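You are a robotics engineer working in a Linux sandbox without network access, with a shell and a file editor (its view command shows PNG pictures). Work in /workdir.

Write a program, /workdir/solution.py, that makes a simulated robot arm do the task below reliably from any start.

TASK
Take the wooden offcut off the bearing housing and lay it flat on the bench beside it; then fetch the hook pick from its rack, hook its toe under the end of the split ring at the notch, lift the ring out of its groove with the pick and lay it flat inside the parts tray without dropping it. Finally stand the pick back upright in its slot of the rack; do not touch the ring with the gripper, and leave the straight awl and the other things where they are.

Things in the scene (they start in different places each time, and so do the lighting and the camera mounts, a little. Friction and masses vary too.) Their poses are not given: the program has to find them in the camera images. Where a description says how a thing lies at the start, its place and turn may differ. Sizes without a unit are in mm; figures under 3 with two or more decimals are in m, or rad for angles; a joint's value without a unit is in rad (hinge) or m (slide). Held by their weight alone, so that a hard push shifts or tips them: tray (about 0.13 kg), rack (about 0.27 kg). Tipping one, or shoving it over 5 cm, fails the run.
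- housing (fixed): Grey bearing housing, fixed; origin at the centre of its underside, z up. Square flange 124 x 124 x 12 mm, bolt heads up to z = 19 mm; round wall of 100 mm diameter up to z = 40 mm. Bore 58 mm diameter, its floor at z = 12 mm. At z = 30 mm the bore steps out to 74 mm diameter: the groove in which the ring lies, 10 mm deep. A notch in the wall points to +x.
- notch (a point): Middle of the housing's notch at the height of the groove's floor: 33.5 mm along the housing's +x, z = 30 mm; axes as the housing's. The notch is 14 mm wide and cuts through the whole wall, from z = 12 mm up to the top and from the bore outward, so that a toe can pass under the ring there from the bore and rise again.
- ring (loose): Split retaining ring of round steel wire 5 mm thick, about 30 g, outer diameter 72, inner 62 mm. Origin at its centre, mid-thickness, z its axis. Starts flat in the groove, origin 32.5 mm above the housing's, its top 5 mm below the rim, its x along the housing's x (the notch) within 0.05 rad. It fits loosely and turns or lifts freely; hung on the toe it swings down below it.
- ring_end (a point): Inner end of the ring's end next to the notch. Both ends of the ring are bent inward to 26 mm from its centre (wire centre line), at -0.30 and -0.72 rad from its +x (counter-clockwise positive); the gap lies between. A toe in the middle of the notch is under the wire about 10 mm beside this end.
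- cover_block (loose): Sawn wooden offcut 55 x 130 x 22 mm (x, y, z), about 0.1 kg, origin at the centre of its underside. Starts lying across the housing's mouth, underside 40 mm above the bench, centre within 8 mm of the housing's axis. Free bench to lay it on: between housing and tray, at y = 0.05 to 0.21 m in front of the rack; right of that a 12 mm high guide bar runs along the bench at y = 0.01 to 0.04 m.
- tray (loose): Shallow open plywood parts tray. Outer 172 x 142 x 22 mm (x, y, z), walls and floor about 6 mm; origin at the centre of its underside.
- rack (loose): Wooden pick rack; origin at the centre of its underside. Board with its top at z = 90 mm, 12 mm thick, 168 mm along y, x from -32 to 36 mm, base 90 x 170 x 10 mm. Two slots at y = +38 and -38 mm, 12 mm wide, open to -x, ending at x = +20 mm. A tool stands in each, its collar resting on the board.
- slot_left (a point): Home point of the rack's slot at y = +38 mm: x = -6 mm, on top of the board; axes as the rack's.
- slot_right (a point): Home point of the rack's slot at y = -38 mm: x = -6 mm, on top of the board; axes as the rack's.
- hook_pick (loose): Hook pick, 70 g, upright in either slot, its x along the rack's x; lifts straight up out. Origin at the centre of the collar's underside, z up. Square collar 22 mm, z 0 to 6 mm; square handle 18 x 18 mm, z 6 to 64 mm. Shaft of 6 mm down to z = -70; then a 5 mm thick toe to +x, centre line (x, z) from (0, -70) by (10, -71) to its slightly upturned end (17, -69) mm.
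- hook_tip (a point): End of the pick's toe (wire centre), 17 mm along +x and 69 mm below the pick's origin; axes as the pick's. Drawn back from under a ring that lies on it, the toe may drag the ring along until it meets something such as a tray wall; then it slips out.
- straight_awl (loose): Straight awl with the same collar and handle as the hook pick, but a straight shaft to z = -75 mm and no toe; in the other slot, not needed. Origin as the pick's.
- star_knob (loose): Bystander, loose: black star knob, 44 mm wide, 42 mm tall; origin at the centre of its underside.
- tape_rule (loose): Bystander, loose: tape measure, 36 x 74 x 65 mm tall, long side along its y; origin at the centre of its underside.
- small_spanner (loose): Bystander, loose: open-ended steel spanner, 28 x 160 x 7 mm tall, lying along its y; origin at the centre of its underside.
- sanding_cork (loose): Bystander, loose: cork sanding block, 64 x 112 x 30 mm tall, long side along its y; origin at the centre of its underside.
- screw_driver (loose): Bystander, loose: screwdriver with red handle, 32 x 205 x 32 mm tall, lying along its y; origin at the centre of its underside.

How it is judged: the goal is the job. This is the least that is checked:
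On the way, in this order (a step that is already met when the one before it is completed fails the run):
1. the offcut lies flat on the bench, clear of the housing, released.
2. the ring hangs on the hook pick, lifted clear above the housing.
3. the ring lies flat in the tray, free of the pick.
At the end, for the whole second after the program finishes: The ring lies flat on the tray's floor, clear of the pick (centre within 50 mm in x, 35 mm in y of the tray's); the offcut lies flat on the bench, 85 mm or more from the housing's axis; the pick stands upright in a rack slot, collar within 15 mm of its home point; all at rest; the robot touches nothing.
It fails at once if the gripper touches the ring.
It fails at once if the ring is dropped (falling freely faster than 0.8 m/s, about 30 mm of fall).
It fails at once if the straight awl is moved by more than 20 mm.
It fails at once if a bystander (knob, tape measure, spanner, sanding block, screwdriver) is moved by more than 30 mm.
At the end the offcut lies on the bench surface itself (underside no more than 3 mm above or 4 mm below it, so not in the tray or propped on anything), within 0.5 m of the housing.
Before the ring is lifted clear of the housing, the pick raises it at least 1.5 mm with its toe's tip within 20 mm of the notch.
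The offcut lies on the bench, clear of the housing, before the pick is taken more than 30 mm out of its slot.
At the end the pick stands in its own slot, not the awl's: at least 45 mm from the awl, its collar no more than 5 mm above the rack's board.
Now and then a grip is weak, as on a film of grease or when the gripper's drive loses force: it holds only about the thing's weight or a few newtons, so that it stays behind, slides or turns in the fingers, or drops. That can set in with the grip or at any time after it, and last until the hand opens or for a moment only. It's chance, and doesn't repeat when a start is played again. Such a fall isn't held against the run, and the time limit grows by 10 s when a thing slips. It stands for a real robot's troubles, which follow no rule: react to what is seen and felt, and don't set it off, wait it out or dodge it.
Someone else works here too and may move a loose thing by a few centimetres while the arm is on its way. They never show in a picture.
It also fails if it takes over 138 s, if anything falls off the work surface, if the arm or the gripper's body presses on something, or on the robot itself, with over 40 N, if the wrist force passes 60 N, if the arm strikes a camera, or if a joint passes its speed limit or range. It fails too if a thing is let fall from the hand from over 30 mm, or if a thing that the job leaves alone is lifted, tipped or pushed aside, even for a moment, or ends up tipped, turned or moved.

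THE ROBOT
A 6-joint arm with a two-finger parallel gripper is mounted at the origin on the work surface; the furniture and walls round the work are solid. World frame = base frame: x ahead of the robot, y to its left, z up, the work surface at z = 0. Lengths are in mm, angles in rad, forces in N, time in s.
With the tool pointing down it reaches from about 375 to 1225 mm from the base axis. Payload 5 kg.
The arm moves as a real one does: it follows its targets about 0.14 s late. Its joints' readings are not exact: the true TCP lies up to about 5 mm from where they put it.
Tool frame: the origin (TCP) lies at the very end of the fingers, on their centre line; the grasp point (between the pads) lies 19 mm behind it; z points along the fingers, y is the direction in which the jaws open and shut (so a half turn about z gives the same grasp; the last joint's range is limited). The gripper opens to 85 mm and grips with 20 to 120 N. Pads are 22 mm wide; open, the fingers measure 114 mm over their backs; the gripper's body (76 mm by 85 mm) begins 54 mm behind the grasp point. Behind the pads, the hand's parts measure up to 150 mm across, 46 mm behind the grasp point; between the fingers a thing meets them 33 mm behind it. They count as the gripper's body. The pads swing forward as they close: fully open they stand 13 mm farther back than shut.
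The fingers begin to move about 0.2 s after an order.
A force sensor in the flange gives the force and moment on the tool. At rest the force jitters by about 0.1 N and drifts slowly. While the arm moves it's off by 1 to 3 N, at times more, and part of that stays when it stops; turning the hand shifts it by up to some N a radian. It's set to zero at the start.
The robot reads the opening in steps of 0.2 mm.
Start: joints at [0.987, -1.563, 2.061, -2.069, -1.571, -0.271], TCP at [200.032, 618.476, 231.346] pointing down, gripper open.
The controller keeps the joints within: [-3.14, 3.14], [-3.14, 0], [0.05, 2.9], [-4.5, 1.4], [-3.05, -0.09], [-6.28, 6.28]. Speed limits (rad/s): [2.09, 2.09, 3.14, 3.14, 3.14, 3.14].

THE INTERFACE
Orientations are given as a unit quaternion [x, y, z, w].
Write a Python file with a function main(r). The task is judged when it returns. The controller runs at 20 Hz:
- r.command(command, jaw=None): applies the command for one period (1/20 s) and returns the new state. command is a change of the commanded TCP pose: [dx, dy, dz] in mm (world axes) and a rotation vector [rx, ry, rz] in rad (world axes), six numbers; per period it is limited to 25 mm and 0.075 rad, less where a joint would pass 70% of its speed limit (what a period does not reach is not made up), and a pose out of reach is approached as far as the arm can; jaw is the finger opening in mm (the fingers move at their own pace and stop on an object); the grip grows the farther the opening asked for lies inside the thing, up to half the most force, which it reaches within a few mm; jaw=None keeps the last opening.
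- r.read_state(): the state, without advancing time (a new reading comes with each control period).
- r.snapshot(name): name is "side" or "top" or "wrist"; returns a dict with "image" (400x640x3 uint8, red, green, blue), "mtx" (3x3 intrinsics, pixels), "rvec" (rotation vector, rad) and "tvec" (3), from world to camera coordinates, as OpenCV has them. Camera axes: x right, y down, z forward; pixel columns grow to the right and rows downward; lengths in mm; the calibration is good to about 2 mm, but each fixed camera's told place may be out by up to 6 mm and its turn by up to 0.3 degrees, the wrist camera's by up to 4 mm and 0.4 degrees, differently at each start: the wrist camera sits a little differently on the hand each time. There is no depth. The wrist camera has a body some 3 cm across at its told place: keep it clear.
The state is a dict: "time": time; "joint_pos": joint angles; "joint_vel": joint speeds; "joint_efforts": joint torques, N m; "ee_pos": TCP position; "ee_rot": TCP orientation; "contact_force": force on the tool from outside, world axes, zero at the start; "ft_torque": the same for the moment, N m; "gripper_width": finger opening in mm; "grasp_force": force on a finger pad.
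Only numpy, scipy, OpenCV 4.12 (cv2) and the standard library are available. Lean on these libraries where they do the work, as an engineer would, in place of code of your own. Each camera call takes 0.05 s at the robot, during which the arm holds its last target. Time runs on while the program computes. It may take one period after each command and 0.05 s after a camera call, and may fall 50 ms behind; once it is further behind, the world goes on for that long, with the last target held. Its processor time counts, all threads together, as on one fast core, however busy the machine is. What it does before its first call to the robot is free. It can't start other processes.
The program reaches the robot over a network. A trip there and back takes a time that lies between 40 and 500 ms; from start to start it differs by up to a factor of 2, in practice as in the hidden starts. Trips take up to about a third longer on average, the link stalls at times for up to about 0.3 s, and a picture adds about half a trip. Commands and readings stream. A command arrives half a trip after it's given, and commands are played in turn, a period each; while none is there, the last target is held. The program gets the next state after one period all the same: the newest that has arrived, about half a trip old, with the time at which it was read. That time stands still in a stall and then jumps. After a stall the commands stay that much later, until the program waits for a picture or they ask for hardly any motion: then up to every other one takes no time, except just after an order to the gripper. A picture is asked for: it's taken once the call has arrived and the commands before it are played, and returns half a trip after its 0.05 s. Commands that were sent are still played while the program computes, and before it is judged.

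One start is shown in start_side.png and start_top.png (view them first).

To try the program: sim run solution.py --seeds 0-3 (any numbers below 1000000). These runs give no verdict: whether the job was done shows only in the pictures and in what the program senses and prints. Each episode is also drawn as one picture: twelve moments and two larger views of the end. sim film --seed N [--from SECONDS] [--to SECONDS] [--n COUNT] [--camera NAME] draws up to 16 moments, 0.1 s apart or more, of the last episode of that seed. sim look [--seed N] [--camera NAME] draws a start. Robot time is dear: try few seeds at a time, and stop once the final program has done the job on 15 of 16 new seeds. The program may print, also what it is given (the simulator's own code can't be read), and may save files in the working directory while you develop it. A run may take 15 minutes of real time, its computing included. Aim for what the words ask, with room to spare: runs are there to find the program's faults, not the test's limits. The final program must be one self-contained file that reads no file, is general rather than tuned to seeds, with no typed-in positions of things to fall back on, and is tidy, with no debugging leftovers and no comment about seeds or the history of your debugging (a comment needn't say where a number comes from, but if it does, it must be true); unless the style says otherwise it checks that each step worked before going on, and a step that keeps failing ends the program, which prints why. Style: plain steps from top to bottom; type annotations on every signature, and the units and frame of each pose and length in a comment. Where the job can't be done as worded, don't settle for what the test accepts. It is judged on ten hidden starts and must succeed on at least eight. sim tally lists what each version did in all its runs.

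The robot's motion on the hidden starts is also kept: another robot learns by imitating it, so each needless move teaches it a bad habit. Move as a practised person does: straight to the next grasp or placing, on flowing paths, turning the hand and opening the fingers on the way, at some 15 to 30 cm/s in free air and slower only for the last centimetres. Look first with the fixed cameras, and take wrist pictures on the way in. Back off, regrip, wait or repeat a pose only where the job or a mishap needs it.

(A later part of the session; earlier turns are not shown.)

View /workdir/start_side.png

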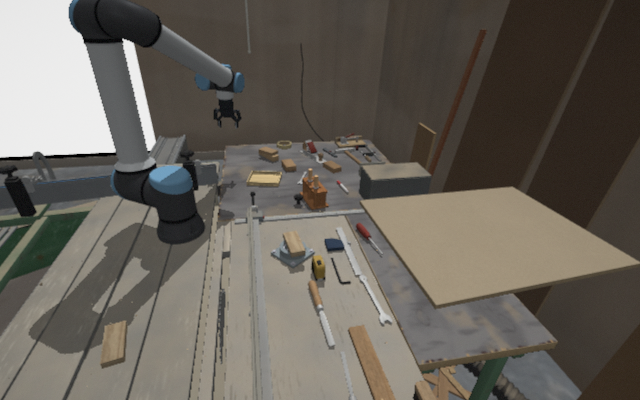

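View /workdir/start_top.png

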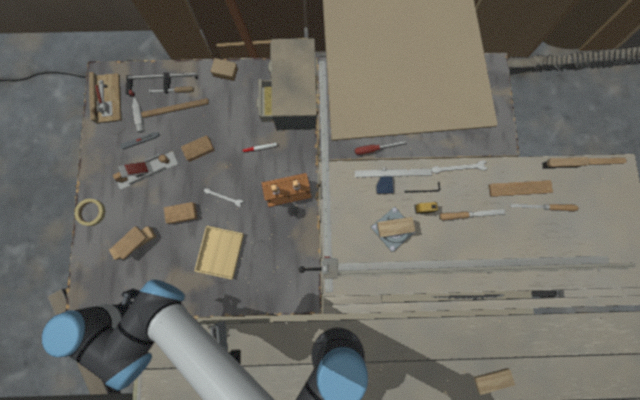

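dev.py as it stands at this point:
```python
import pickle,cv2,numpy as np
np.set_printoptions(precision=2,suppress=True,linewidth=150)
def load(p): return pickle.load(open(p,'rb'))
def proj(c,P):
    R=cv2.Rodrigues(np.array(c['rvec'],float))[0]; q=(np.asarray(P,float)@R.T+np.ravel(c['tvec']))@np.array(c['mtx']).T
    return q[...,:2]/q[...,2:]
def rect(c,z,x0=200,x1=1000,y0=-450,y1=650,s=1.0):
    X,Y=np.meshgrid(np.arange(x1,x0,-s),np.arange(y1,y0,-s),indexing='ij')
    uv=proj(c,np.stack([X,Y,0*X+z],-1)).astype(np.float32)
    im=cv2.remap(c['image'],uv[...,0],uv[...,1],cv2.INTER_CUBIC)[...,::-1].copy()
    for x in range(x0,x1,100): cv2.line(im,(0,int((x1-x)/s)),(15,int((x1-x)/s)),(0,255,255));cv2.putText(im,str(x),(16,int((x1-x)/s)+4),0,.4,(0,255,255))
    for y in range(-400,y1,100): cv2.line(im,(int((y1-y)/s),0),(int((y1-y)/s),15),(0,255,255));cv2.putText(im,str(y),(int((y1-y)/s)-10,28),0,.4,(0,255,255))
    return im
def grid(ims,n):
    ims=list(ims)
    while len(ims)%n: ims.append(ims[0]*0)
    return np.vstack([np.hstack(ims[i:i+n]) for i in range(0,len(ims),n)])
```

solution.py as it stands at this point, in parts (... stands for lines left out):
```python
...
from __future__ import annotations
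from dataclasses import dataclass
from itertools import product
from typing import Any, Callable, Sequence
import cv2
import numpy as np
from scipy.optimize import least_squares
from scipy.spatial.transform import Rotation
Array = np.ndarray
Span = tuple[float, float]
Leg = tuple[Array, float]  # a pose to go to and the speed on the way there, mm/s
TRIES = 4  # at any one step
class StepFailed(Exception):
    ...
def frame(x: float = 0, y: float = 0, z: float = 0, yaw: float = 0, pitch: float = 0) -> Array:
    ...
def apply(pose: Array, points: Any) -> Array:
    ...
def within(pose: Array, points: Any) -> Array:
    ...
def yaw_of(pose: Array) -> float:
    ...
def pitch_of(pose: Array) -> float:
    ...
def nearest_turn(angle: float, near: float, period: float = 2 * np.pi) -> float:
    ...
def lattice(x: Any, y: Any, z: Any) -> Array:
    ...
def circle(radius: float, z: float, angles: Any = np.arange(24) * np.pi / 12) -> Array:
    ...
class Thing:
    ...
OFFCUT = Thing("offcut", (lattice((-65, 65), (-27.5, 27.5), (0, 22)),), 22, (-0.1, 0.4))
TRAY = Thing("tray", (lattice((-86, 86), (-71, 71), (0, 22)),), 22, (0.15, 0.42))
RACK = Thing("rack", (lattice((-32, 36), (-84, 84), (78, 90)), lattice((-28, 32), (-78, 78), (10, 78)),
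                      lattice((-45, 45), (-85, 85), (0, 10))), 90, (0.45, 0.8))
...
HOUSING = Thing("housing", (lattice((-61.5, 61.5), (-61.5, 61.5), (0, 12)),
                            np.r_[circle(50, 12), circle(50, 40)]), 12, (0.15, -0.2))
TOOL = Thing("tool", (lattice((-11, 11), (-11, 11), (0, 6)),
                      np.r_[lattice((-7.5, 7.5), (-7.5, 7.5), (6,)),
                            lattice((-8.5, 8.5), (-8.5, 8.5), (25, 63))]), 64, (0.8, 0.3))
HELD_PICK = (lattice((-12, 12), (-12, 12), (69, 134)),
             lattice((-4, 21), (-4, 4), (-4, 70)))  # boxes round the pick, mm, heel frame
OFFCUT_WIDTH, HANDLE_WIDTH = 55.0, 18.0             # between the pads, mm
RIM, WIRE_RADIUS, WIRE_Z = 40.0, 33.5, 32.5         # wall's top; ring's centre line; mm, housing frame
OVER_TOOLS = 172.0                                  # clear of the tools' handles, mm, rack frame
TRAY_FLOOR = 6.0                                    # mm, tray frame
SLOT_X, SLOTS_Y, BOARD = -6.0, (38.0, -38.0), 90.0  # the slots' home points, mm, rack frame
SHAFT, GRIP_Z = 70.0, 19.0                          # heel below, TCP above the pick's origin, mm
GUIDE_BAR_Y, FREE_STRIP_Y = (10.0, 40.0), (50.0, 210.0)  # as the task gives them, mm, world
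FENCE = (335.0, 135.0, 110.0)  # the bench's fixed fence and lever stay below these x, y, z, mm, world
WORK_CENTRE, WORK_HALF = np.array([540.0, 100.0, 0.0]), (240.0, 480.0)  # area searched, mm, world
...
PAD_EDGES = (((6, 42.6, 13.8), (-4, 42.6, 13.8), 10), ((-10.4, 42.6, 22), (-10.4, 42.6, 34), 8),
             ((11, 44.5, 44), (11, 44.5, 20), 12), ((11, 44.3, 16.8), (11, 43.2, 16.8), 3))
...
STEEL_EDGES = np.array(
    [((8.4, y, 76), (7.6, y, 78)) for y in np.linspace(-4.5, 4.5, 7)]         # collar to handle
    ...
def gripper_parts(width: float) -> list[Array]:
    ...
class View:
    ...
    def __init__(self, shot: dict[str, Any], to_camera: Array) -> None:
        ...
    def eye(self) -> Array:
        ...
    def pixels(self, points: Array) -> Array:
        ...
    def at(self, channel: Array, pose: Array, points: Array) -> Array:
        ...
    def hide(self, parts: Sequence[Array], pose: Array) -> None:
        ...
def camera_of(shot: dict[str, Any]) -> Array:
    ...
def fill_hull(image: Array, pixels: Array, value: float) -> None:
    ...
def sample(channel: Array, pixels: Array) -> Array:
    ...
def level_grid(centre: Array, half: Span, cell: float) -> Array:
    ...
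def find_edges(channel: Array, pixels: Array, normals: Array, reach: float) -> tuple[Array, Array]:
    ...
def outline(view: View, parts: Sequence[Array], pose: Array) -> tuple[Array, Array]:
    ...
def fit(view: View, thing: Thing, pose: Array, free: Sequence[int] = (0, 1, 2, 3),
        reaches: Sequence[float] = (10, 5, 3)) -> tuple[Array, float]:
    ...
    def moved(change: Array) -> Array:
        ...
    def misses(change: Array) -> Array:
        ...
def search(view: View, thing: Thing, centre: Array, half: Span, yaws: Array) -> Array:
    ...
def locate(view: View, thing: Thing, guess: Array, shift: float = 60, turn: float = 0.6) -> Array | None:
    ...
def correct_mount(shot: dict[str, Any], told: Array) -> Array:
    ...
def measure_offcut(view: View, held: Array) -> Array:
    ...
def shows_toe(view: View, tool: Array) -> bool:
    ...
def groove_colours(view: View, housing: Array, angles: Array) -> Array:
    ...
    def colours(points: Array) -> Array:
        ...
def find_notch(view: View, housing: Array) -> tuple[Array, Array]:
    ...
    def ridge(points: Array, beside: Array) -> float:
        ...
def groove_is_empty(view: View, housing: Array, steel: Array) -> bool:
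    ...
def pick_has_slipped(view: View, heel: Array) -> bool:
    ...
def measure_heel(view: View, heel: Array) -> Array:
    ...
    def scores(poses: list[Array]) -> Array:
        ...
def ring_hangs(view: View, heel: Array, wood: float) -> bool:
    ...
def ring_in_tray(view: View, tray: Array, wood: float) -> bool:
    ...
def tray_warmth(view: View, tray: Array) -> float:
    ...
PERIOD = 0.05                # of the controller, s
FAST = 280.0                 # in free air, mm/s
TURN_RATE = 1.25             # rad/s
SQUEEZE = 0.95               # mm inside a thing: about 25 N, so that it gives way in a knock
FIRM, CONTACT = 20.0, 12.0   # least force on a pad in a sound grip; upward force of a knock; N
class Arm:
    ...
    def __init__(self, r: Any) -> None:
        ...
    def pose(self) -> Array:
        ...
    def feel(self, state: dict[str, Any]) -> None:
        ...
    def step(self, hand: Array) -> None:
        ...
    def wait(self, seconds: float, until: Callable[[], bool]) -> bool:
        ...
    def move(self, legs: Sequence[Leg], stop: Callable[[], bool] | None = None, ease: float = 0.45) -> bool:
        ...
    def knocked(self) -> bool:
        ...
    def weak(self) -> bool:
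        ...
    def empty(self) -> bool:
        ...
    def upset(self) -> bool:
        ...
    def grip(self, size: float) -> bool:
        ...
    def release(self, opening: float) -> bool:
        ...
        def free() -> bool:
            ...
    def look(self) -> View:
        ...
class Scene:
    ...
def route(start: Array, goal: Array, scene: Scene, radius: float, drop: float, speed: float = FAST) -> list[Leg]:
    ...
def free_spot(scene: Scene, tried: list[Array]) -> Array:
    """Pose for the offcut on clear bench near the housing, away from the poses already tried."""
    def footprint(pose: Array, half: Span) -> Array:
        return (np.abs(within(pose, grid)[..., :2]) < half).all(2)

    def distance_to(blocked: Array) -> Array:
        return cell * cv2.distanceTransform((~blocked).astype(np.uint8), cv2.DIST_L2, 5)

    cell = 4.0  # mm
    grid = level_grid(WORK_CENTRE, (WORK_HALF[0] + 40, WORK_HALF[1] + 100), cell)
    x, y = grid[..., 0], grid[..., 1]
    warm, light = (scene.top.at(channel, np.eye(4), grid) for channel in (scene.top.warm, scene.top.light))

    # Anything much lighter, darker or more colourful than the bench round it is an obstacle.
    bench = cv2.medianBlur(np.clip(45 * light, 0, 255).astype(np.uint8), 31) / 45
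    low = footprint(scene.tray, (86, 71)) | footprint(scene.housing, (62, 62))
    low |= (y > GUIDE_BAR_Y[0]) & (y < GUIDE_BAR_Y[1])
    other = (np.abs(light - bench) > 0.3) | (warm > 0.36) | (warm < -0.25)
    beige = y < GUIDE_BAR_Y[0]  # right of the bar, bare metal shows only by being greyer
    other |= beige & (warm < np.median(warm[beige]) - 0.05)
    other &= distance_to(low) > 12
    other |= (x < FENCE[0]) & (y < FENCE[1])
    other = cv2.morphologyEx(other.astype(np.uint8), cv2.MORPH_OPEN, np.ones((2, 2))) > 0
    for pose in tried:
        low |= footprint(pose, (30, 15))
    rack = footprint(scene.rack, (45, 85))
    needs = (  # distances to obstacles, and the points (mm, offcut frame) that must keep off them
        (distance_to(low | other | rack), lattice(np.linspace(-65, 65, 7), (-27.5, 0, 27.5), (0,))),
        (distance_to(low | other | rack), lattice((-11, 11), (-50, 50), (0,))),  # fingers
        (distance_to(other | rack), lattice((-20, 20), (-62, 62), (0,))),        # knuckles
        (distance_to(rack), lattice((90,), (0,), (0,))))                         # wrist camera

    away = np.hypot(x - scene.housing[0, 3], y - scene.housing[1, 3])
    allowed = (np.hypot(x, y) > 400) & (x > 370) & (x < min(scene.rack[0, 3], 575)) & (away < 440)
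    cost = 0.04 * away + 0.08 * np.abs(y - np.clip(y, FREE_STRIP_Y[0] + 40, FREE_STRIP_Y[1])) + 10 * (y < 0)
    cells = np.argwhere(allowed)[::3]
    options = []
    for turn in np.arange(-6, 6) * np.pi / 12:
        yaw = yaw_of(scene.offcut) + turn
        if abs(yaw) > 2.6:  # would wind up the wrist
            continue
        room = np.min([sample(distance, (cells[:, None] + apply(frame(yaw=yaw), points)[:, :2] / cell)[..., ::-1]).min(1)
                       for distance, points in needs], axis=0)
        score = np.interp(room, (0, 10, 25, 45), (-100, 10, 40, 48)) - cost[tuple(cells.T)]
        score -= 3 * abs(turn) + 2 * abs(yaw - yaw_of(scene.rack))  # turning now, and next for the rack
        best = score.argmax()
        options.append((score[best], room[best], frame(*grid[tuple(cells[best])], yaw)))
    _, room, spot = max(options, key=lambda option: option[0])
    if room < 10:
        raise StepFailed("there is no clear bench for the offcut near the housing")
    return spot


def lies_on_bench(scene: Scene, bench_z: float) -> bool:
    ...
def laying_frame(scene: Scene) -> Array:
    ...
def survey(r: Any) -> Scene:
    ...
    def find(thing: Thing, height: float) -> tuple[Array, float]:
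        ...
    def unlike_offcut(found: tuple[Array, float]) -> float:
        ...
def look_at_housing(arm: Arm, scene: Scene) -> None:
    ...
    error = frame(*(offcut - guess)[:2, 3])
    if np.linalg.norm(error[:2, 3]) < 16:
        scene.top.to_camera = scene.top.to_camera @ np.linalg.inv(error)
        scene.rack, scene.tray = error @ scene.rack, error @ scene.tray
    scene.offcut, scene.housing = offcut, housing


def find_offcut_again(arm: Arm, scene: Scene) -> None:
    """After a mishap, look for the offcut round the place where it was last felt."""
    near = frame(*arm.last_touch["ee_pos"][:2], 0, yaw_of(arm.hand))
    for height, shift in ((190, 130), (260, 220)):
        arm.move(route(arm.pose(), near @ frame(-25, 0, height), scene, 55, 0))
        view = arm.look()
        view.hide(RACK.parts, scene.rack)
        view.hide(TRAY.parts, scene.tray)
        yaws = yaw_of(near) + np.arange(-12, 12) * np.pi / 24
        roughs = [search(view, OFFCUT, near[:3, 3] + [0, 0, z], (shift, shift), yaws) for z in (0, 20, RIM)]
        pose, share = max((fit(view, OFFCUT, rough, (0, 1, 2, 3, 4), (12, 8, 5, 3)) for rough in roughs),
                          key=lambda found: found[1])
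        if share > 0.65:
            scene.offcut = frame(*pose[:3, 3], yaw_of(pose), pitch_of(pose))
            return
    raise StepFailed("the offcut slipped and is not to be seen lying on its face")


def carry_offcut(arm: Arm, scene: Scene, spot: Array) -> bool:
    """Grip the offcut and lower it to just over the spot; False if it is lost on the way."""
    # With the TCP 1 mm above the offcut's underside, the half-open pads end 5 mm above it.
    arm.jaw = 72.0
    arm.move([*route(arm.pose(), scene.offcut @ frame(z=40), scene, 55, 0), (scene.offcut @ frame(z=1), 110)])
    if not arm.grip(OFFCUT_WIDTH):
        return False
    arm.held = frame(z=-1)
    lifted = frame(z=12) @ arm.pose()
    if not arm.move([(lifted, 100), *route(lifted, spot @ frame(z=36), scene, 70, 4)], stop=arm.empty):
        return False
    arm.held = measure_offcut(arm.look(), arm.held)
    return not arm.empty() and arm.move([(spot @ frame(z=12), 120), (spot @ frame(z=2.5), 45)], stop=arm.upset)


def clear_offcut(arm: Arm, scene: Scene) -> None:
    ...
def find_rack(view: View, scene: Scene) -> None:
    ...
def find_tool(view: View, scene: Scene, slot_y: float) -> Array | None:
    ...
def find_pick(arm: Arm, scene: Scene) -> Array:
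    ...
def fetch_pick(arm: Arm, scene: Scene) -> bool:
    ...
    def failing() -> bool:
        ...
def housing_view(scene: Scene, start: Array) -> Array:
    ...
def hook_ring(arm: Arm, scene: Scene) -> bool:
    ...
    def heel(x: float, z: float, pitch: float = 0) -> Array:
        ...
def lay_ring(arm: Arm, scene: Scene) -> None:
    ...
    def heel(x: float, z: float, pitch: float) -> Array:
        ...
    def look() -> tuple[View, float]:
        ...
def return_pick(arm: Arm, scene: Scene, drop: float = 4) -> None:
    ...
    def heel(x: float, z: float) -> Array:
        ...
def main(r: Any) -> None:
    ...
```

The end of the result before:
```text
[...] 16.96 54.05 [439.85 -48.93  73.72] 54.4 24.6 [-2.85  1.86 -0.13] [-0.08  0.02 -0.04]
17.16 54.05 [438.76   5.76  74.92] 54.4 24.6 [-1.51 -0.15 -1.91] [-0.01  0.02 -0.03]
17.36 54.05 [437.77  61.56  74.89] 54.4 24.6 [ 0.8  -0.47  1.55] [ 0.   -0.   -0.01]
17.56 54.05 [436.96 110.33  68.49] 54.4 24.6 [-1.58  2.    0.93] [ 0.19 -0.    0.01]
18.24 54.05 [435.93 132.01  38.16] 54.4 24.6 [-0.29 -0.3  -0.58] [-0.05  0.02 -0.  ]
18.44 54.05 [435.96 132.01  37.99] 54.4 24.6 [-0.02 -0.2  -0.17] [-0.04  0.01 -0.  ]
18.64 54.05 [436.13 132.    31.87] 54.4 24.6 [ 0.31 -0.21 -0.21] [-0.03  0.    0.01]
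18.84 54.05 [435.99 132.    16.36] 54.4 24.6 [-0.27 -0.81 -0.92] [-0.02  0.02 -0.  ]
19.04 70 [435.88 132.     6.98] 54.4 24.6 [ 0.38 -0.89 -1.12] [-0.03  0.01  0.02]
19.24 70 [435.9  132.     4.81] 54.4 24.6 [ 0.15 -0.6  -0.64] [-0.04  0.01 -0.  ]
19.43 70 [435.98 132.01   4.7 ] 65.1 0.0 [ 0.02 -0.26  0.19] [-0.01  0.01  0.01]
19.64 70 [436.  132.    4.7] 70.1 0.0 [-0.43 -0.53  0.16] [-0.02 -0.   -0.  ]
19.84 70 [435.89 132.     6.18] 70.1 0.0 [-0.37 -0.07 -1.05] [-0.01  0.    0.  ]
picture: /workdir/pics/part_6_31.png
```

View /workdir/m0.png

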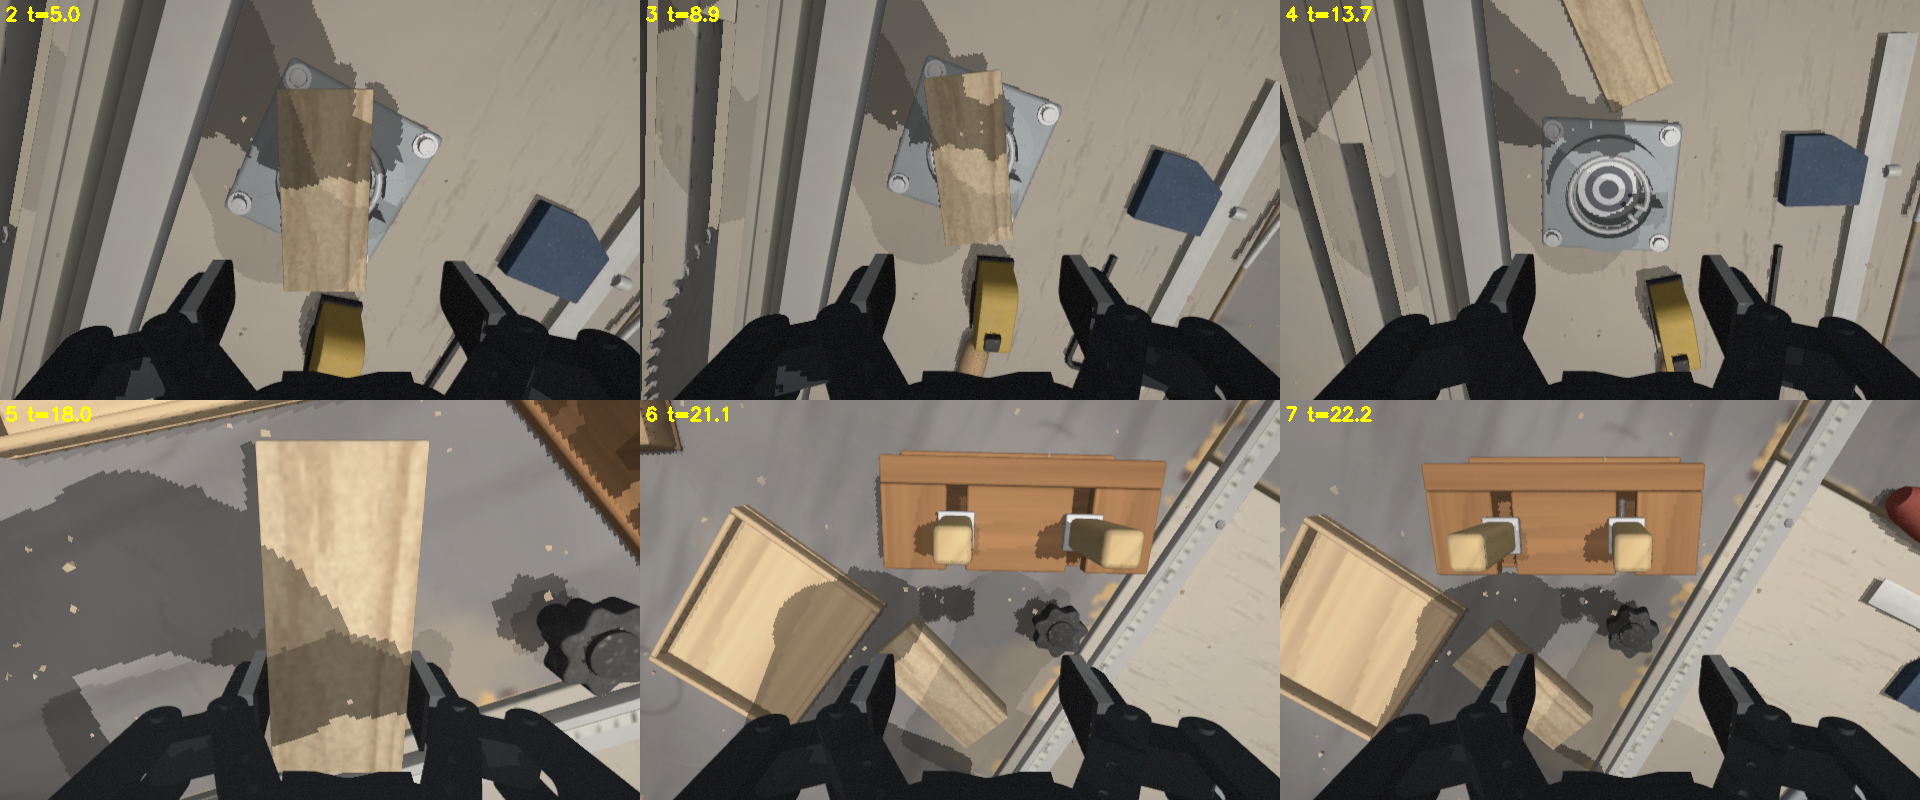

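```bash
cd /workdir; python3 - <<'E'
s=open('solution.py').read()
a=s.index("def find_offcut_again");b=s.index("def carry_offcut")
s=s[:a]+'''def find_offcut_again(arm: Arm, scene: Scene) -> None:
    """After a mishap, look for the offcut, first just beyond where it was last felt."""
    near = frame(*(arm.last_touch["ee_pos"][:2] + arm.hand[:2, 3]) / 2, 0, yaw_of(arm.hand))
    height = 190.0  # of the TCP, mm, world
    for _ in range(TRIES):
        arm.move(route(arm.pose(), near @ frame(-25, 0, height), scene, 55, 0))
        view = arm.look()
        view.hide(RACK.parts, scene.rack)
        view.hide(TRAY.parts, scene.tray)
        yaws = yaw_of(near) + np.arange(-12, 12) * np.pi / 24
        roughs = [search(view, OFFCUT, near[:3, 3] + [0, 0, z], (0.8 * height,) * 2, yaws) for z in (0, 20, RIM)]
        pose, share = max((fit(view, OFFCUT, rough, (0, 1, 2, 3, 4), (12, 8, 5, 3)) for rough in roughs),
                          key=lambda found: found[1])
        ends = view.at(view.clear, pose, lattice((-75, 75), (-25, 25), (22,)))
        if share > 0.65 and ends.min() > 0.9:
            scene.offcut = pose
            return
        if share > 0.5:  # seen in part
            near = frame(*pose[:2, 3], 0, yaw_of(near))
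        else:
            height += 50
    raise StepFailed("the offcut slipped and is not to be seen lying on its face")


'''+s[b:]
open('solution.py','w').write(s)
E
for s in $(seq 40 139); do p=$(sim look --seed $s --camera top | awk '{print $2}'); mv $p looks/top_$s.png; done
cat > t7.py <<'E'
from dev import *
from solution import *
def draw(im,v,th,pose,col):
    p,n=outline(v,th.parts,pose)
    for u in v.pixels(apply(pose,p)): im[int(round(u[1])),int(round(u[0]))]=col
ims=[];c=load('data/start_0.pkl')['top']
for k in range(24,140):
    d=dict(c,image=cv2.imread(f'looks/top_{k}.png')[...,::-1].copy());im=d['image'][...,::-1].copy()
    try:
        sc=survey(type('r',(),{'snapshot':lambda s,n:d})());v=sc.top
        v.clear[:]=1;v.hide(OFFCUT.parts,sc.offcut);sc.housing,sh=fit(v,HOUSING,search(v,HOUSING,sc.housing[:3,3],(12,12),np.arange(0,1.57,.1)),(0,1,3),(3,));v.clear[:]=1
        if sh<.7 or abs(yaw_of(sc.rack))>.6 or abs(yaw_of(sc.tray))>.4: print(k,'note',sh,yaw_of(sc.rack),yaw_of(sc.tray))
        for th,p in ((RACK,sc.rack),(TRAY,sc.tray),(OFFCUT,sc.offcut)): draw(im,v,th,p,(0,0,255))
        if abs(yaw_of(laying_frame(sc))-yaw_of(sc.tray))>.01: print(k,'lay turn',yaw_of(laying_frame(sc))-yaw_of(sc.tray))
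        draw(im,v,OFFCUT,free_spot(sc,[]),(0,255,0))
    except StepFailed as e: print(k,e)
    im=im[145:285,175:445].copy();cv2.putText(im,str(k),(2,12),0,.4,(0,255,255));ims.append(im)
cv2.imwrite('m0.png',grid(ims[:63],7));cv2.imwrite('m1.png',grid(ims[63:],7))
E
python3 t7.py
```

View /workdir/m0.png

View /workdir/m1.png

```text
30 note 1.0 0.7449920977890541 -0.246410051137182
33 there is no clear bench for the offcut near the housing
69 note 1.0 0.6660471337151038 -0.019890770861766886
106 note 1.0 0.6804529023200158 -0.21057289474150395
115 lay turn 0.25000000000000006
```

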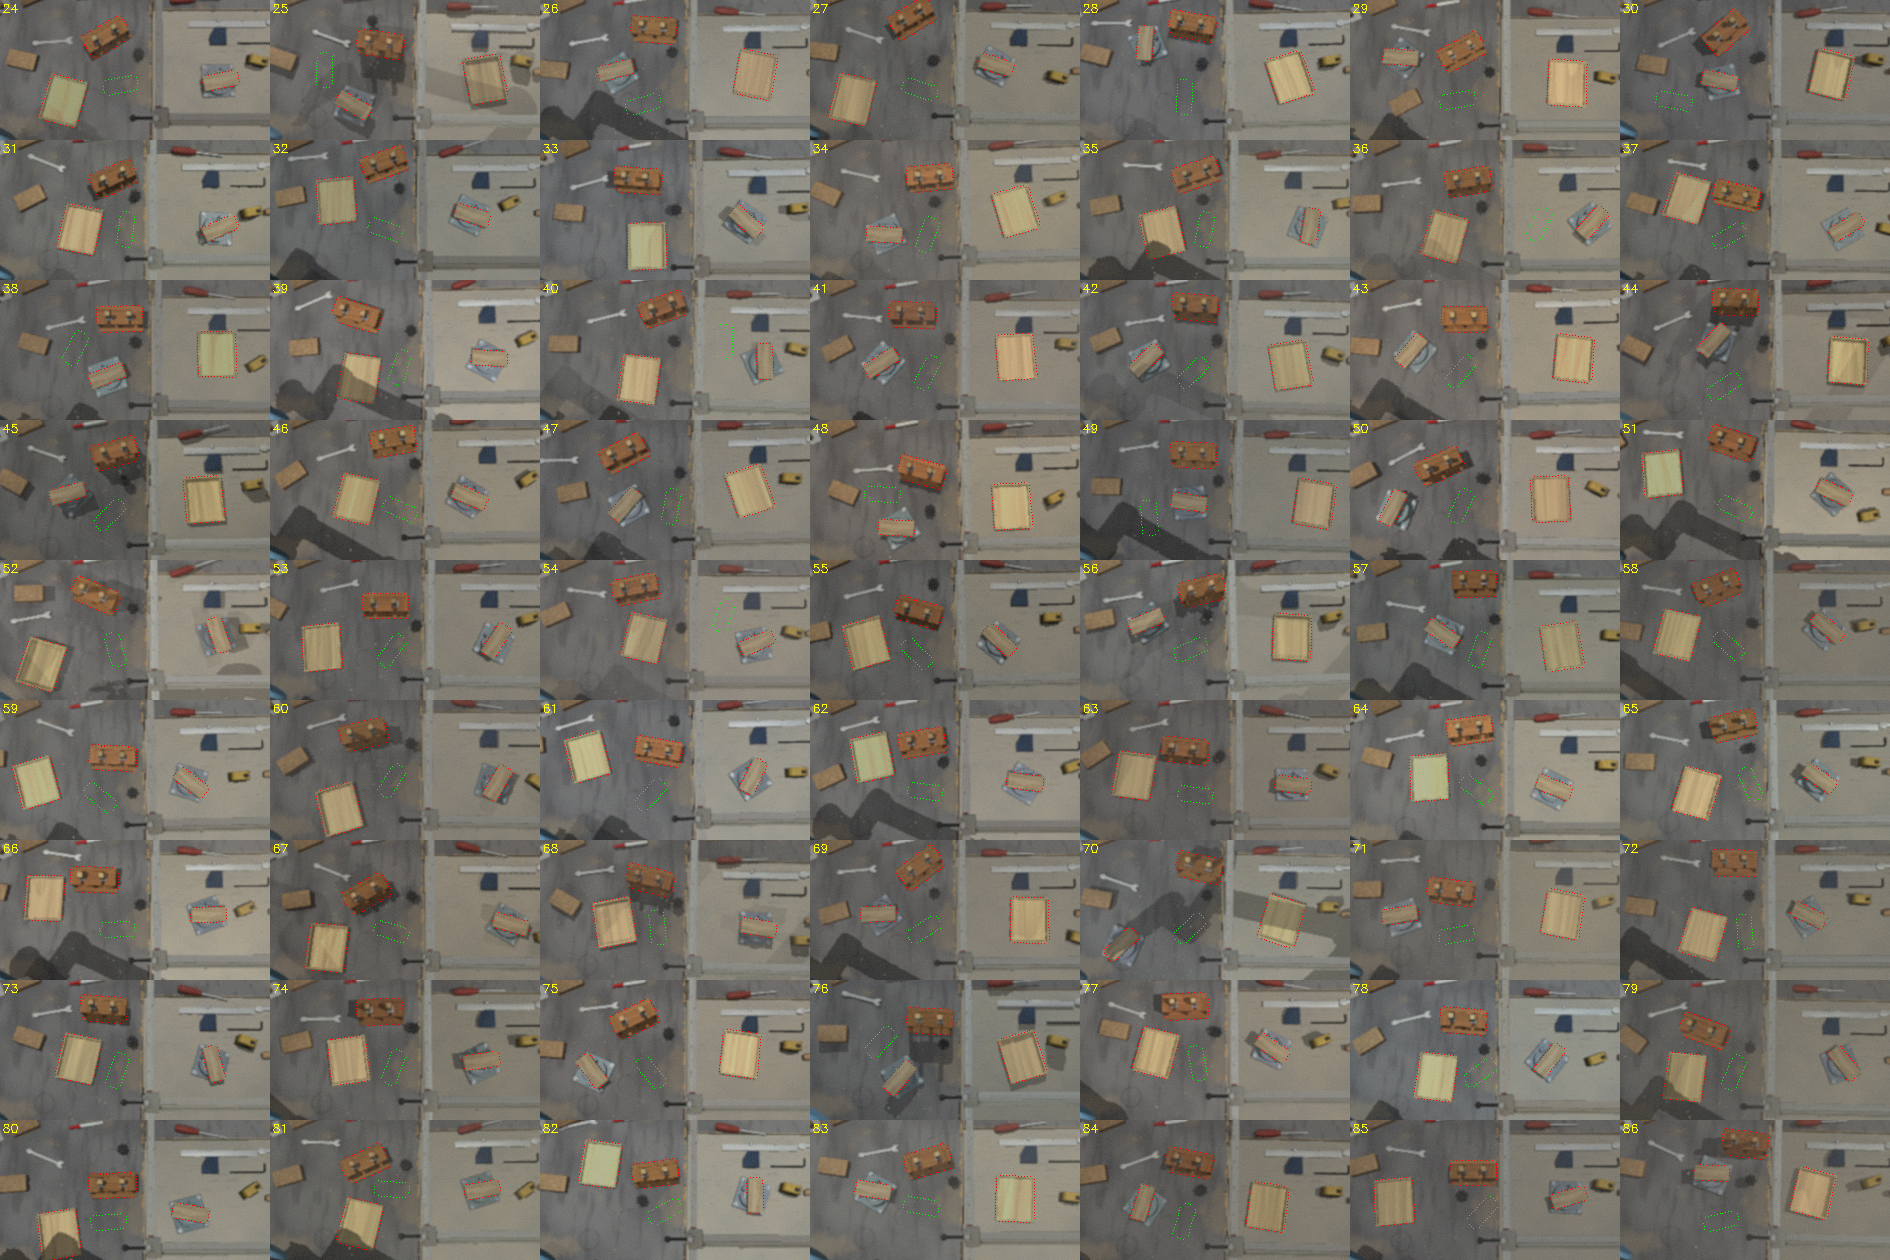

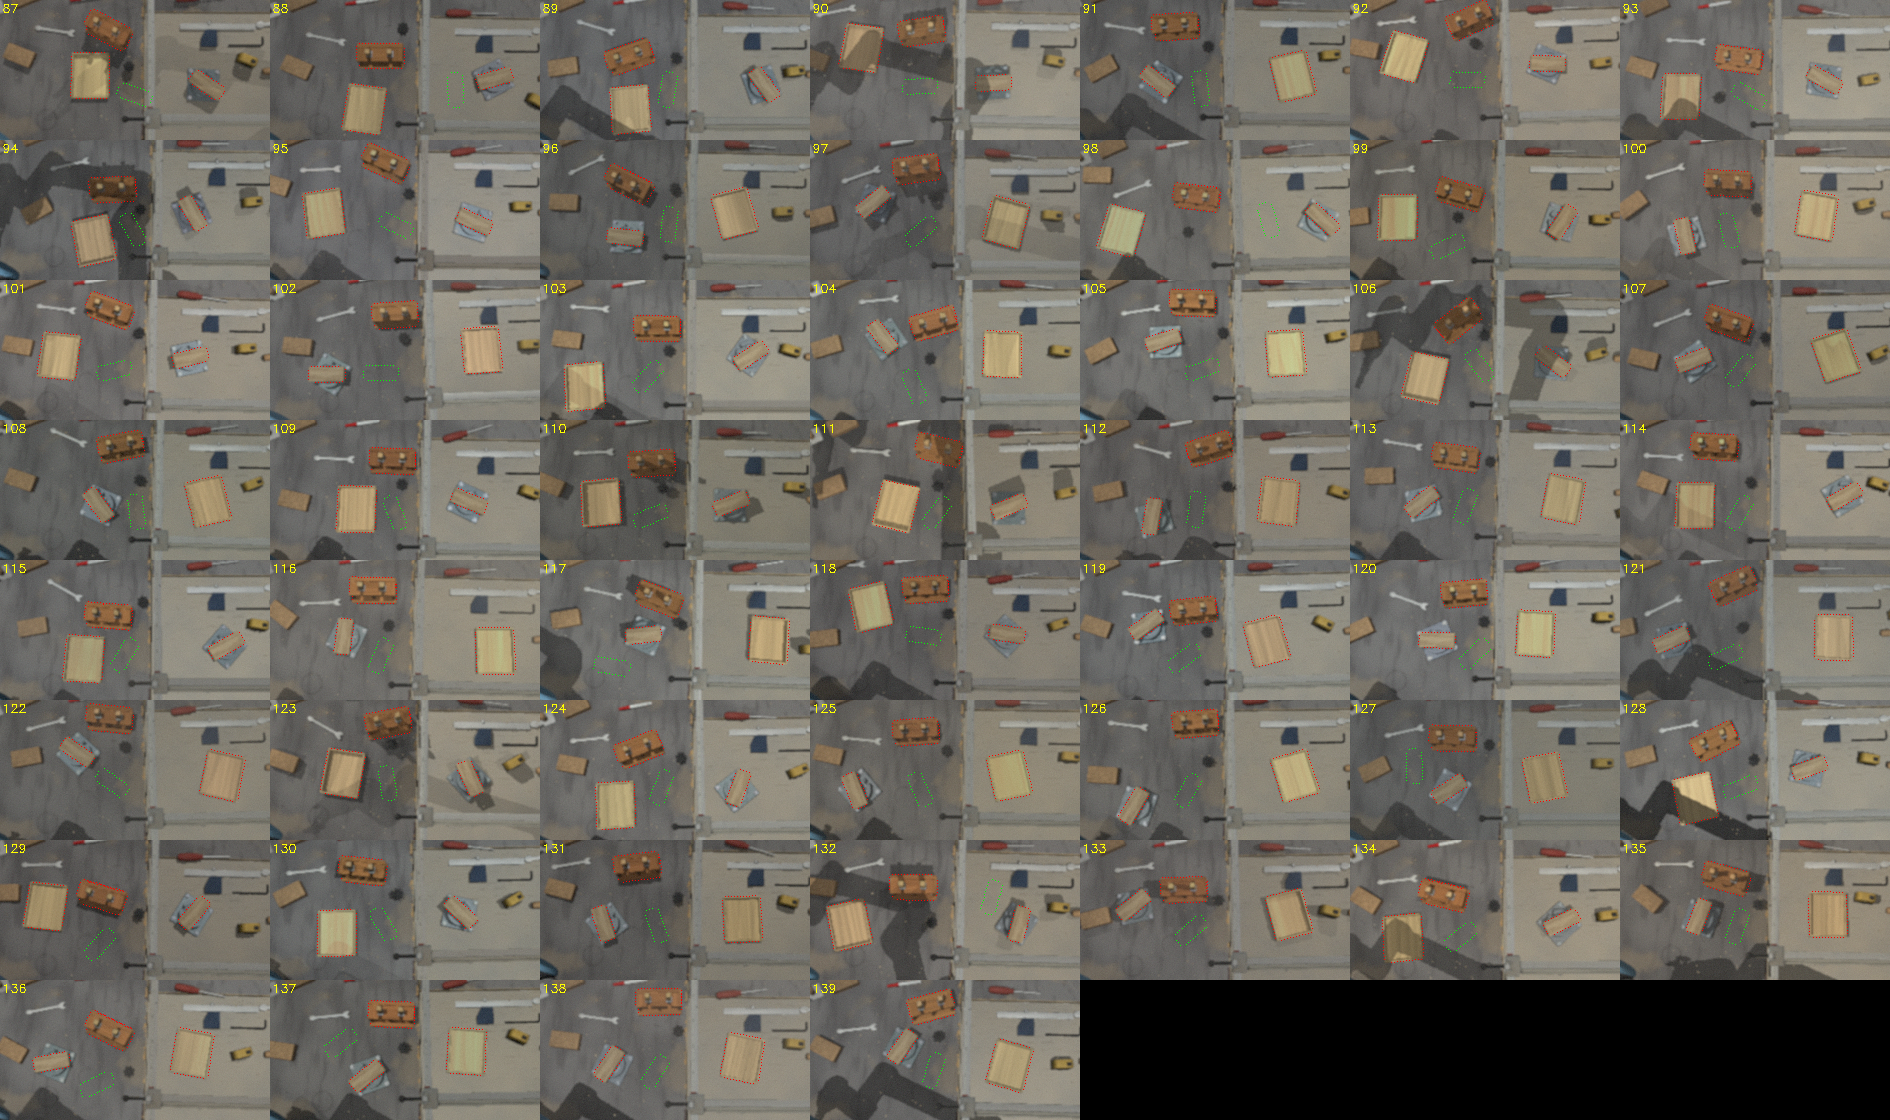

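```bash
cd /workdir; python3 - <<'E'
s=open('solution.py').read()
def rep(a,b):
    global s
    assert a in s, a
    s=s.replace(a,b)
rep("(x > 370) & (x < min(scene.rack[0, 3], 575)) & (away < 440)","(x > 360) & (x < 730) & (away < 470)")
rep(" + 10 * (y < 0)\n"," + 10 * (y < 0)\n    cost += 25 * (x > scene.rack[0, 3] - 30)  # level with the rack or behind it\n")
rep("    if room < 10:\n","    free_spot.room = room #DBG\n    if room < 8:\n")
open('solution.py','w').write(s)
t=open('t7.py').read().replace("draw(im,v,OFFCUT,free_spot(sc,[]),(0,255,0))","sp=free_spot(sc,[]);draw(im,v,OFFCUT,sp,(0,255,0))\n        if free_spot.room<22 or sp[0,3]>575: print(k,free_spot.room,sp[:2,3],sc.housing[:2,3])")
open('t7.py','w').write(t)
E
python3 t7.py; sed -i '/#DBG/d' solution.py; awk 'length>120{print FNR": "length}' solution.py; sed -n '/^# -* steps/,$p' solution.py | head -5; wc -l solution.py
```

```text
30 note 1.0 0.7449920977890541 -0.246410051137182
33 29.5 [728. 116.] [ 466.42 -147.25]
69 note 1.0 0.6660471337151038 -0.019890770861766886
87 14.875 [416. 124.] [ 454.46 -141.03]
93 19.425587 [416. 148.] [ 471.37 -143.63]
94 18.5 [424. 120.] [498.71 -97.69]
106 note 1.0 0.6804529023200158 -0.21057289474150395
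108 45.68479 [584. 380.] [451.44 246.87]
115 lay turn 0.25000000000000006
611: 121
# -------------------------------------------------------------------------- steps

def survey(r: Any) -> Scene:
    """Find the rack, the tray and the offcut with the top camera."""
    def find(thing: Thing, height: float) -> tuple[Array, float]:
926 solution.py
```

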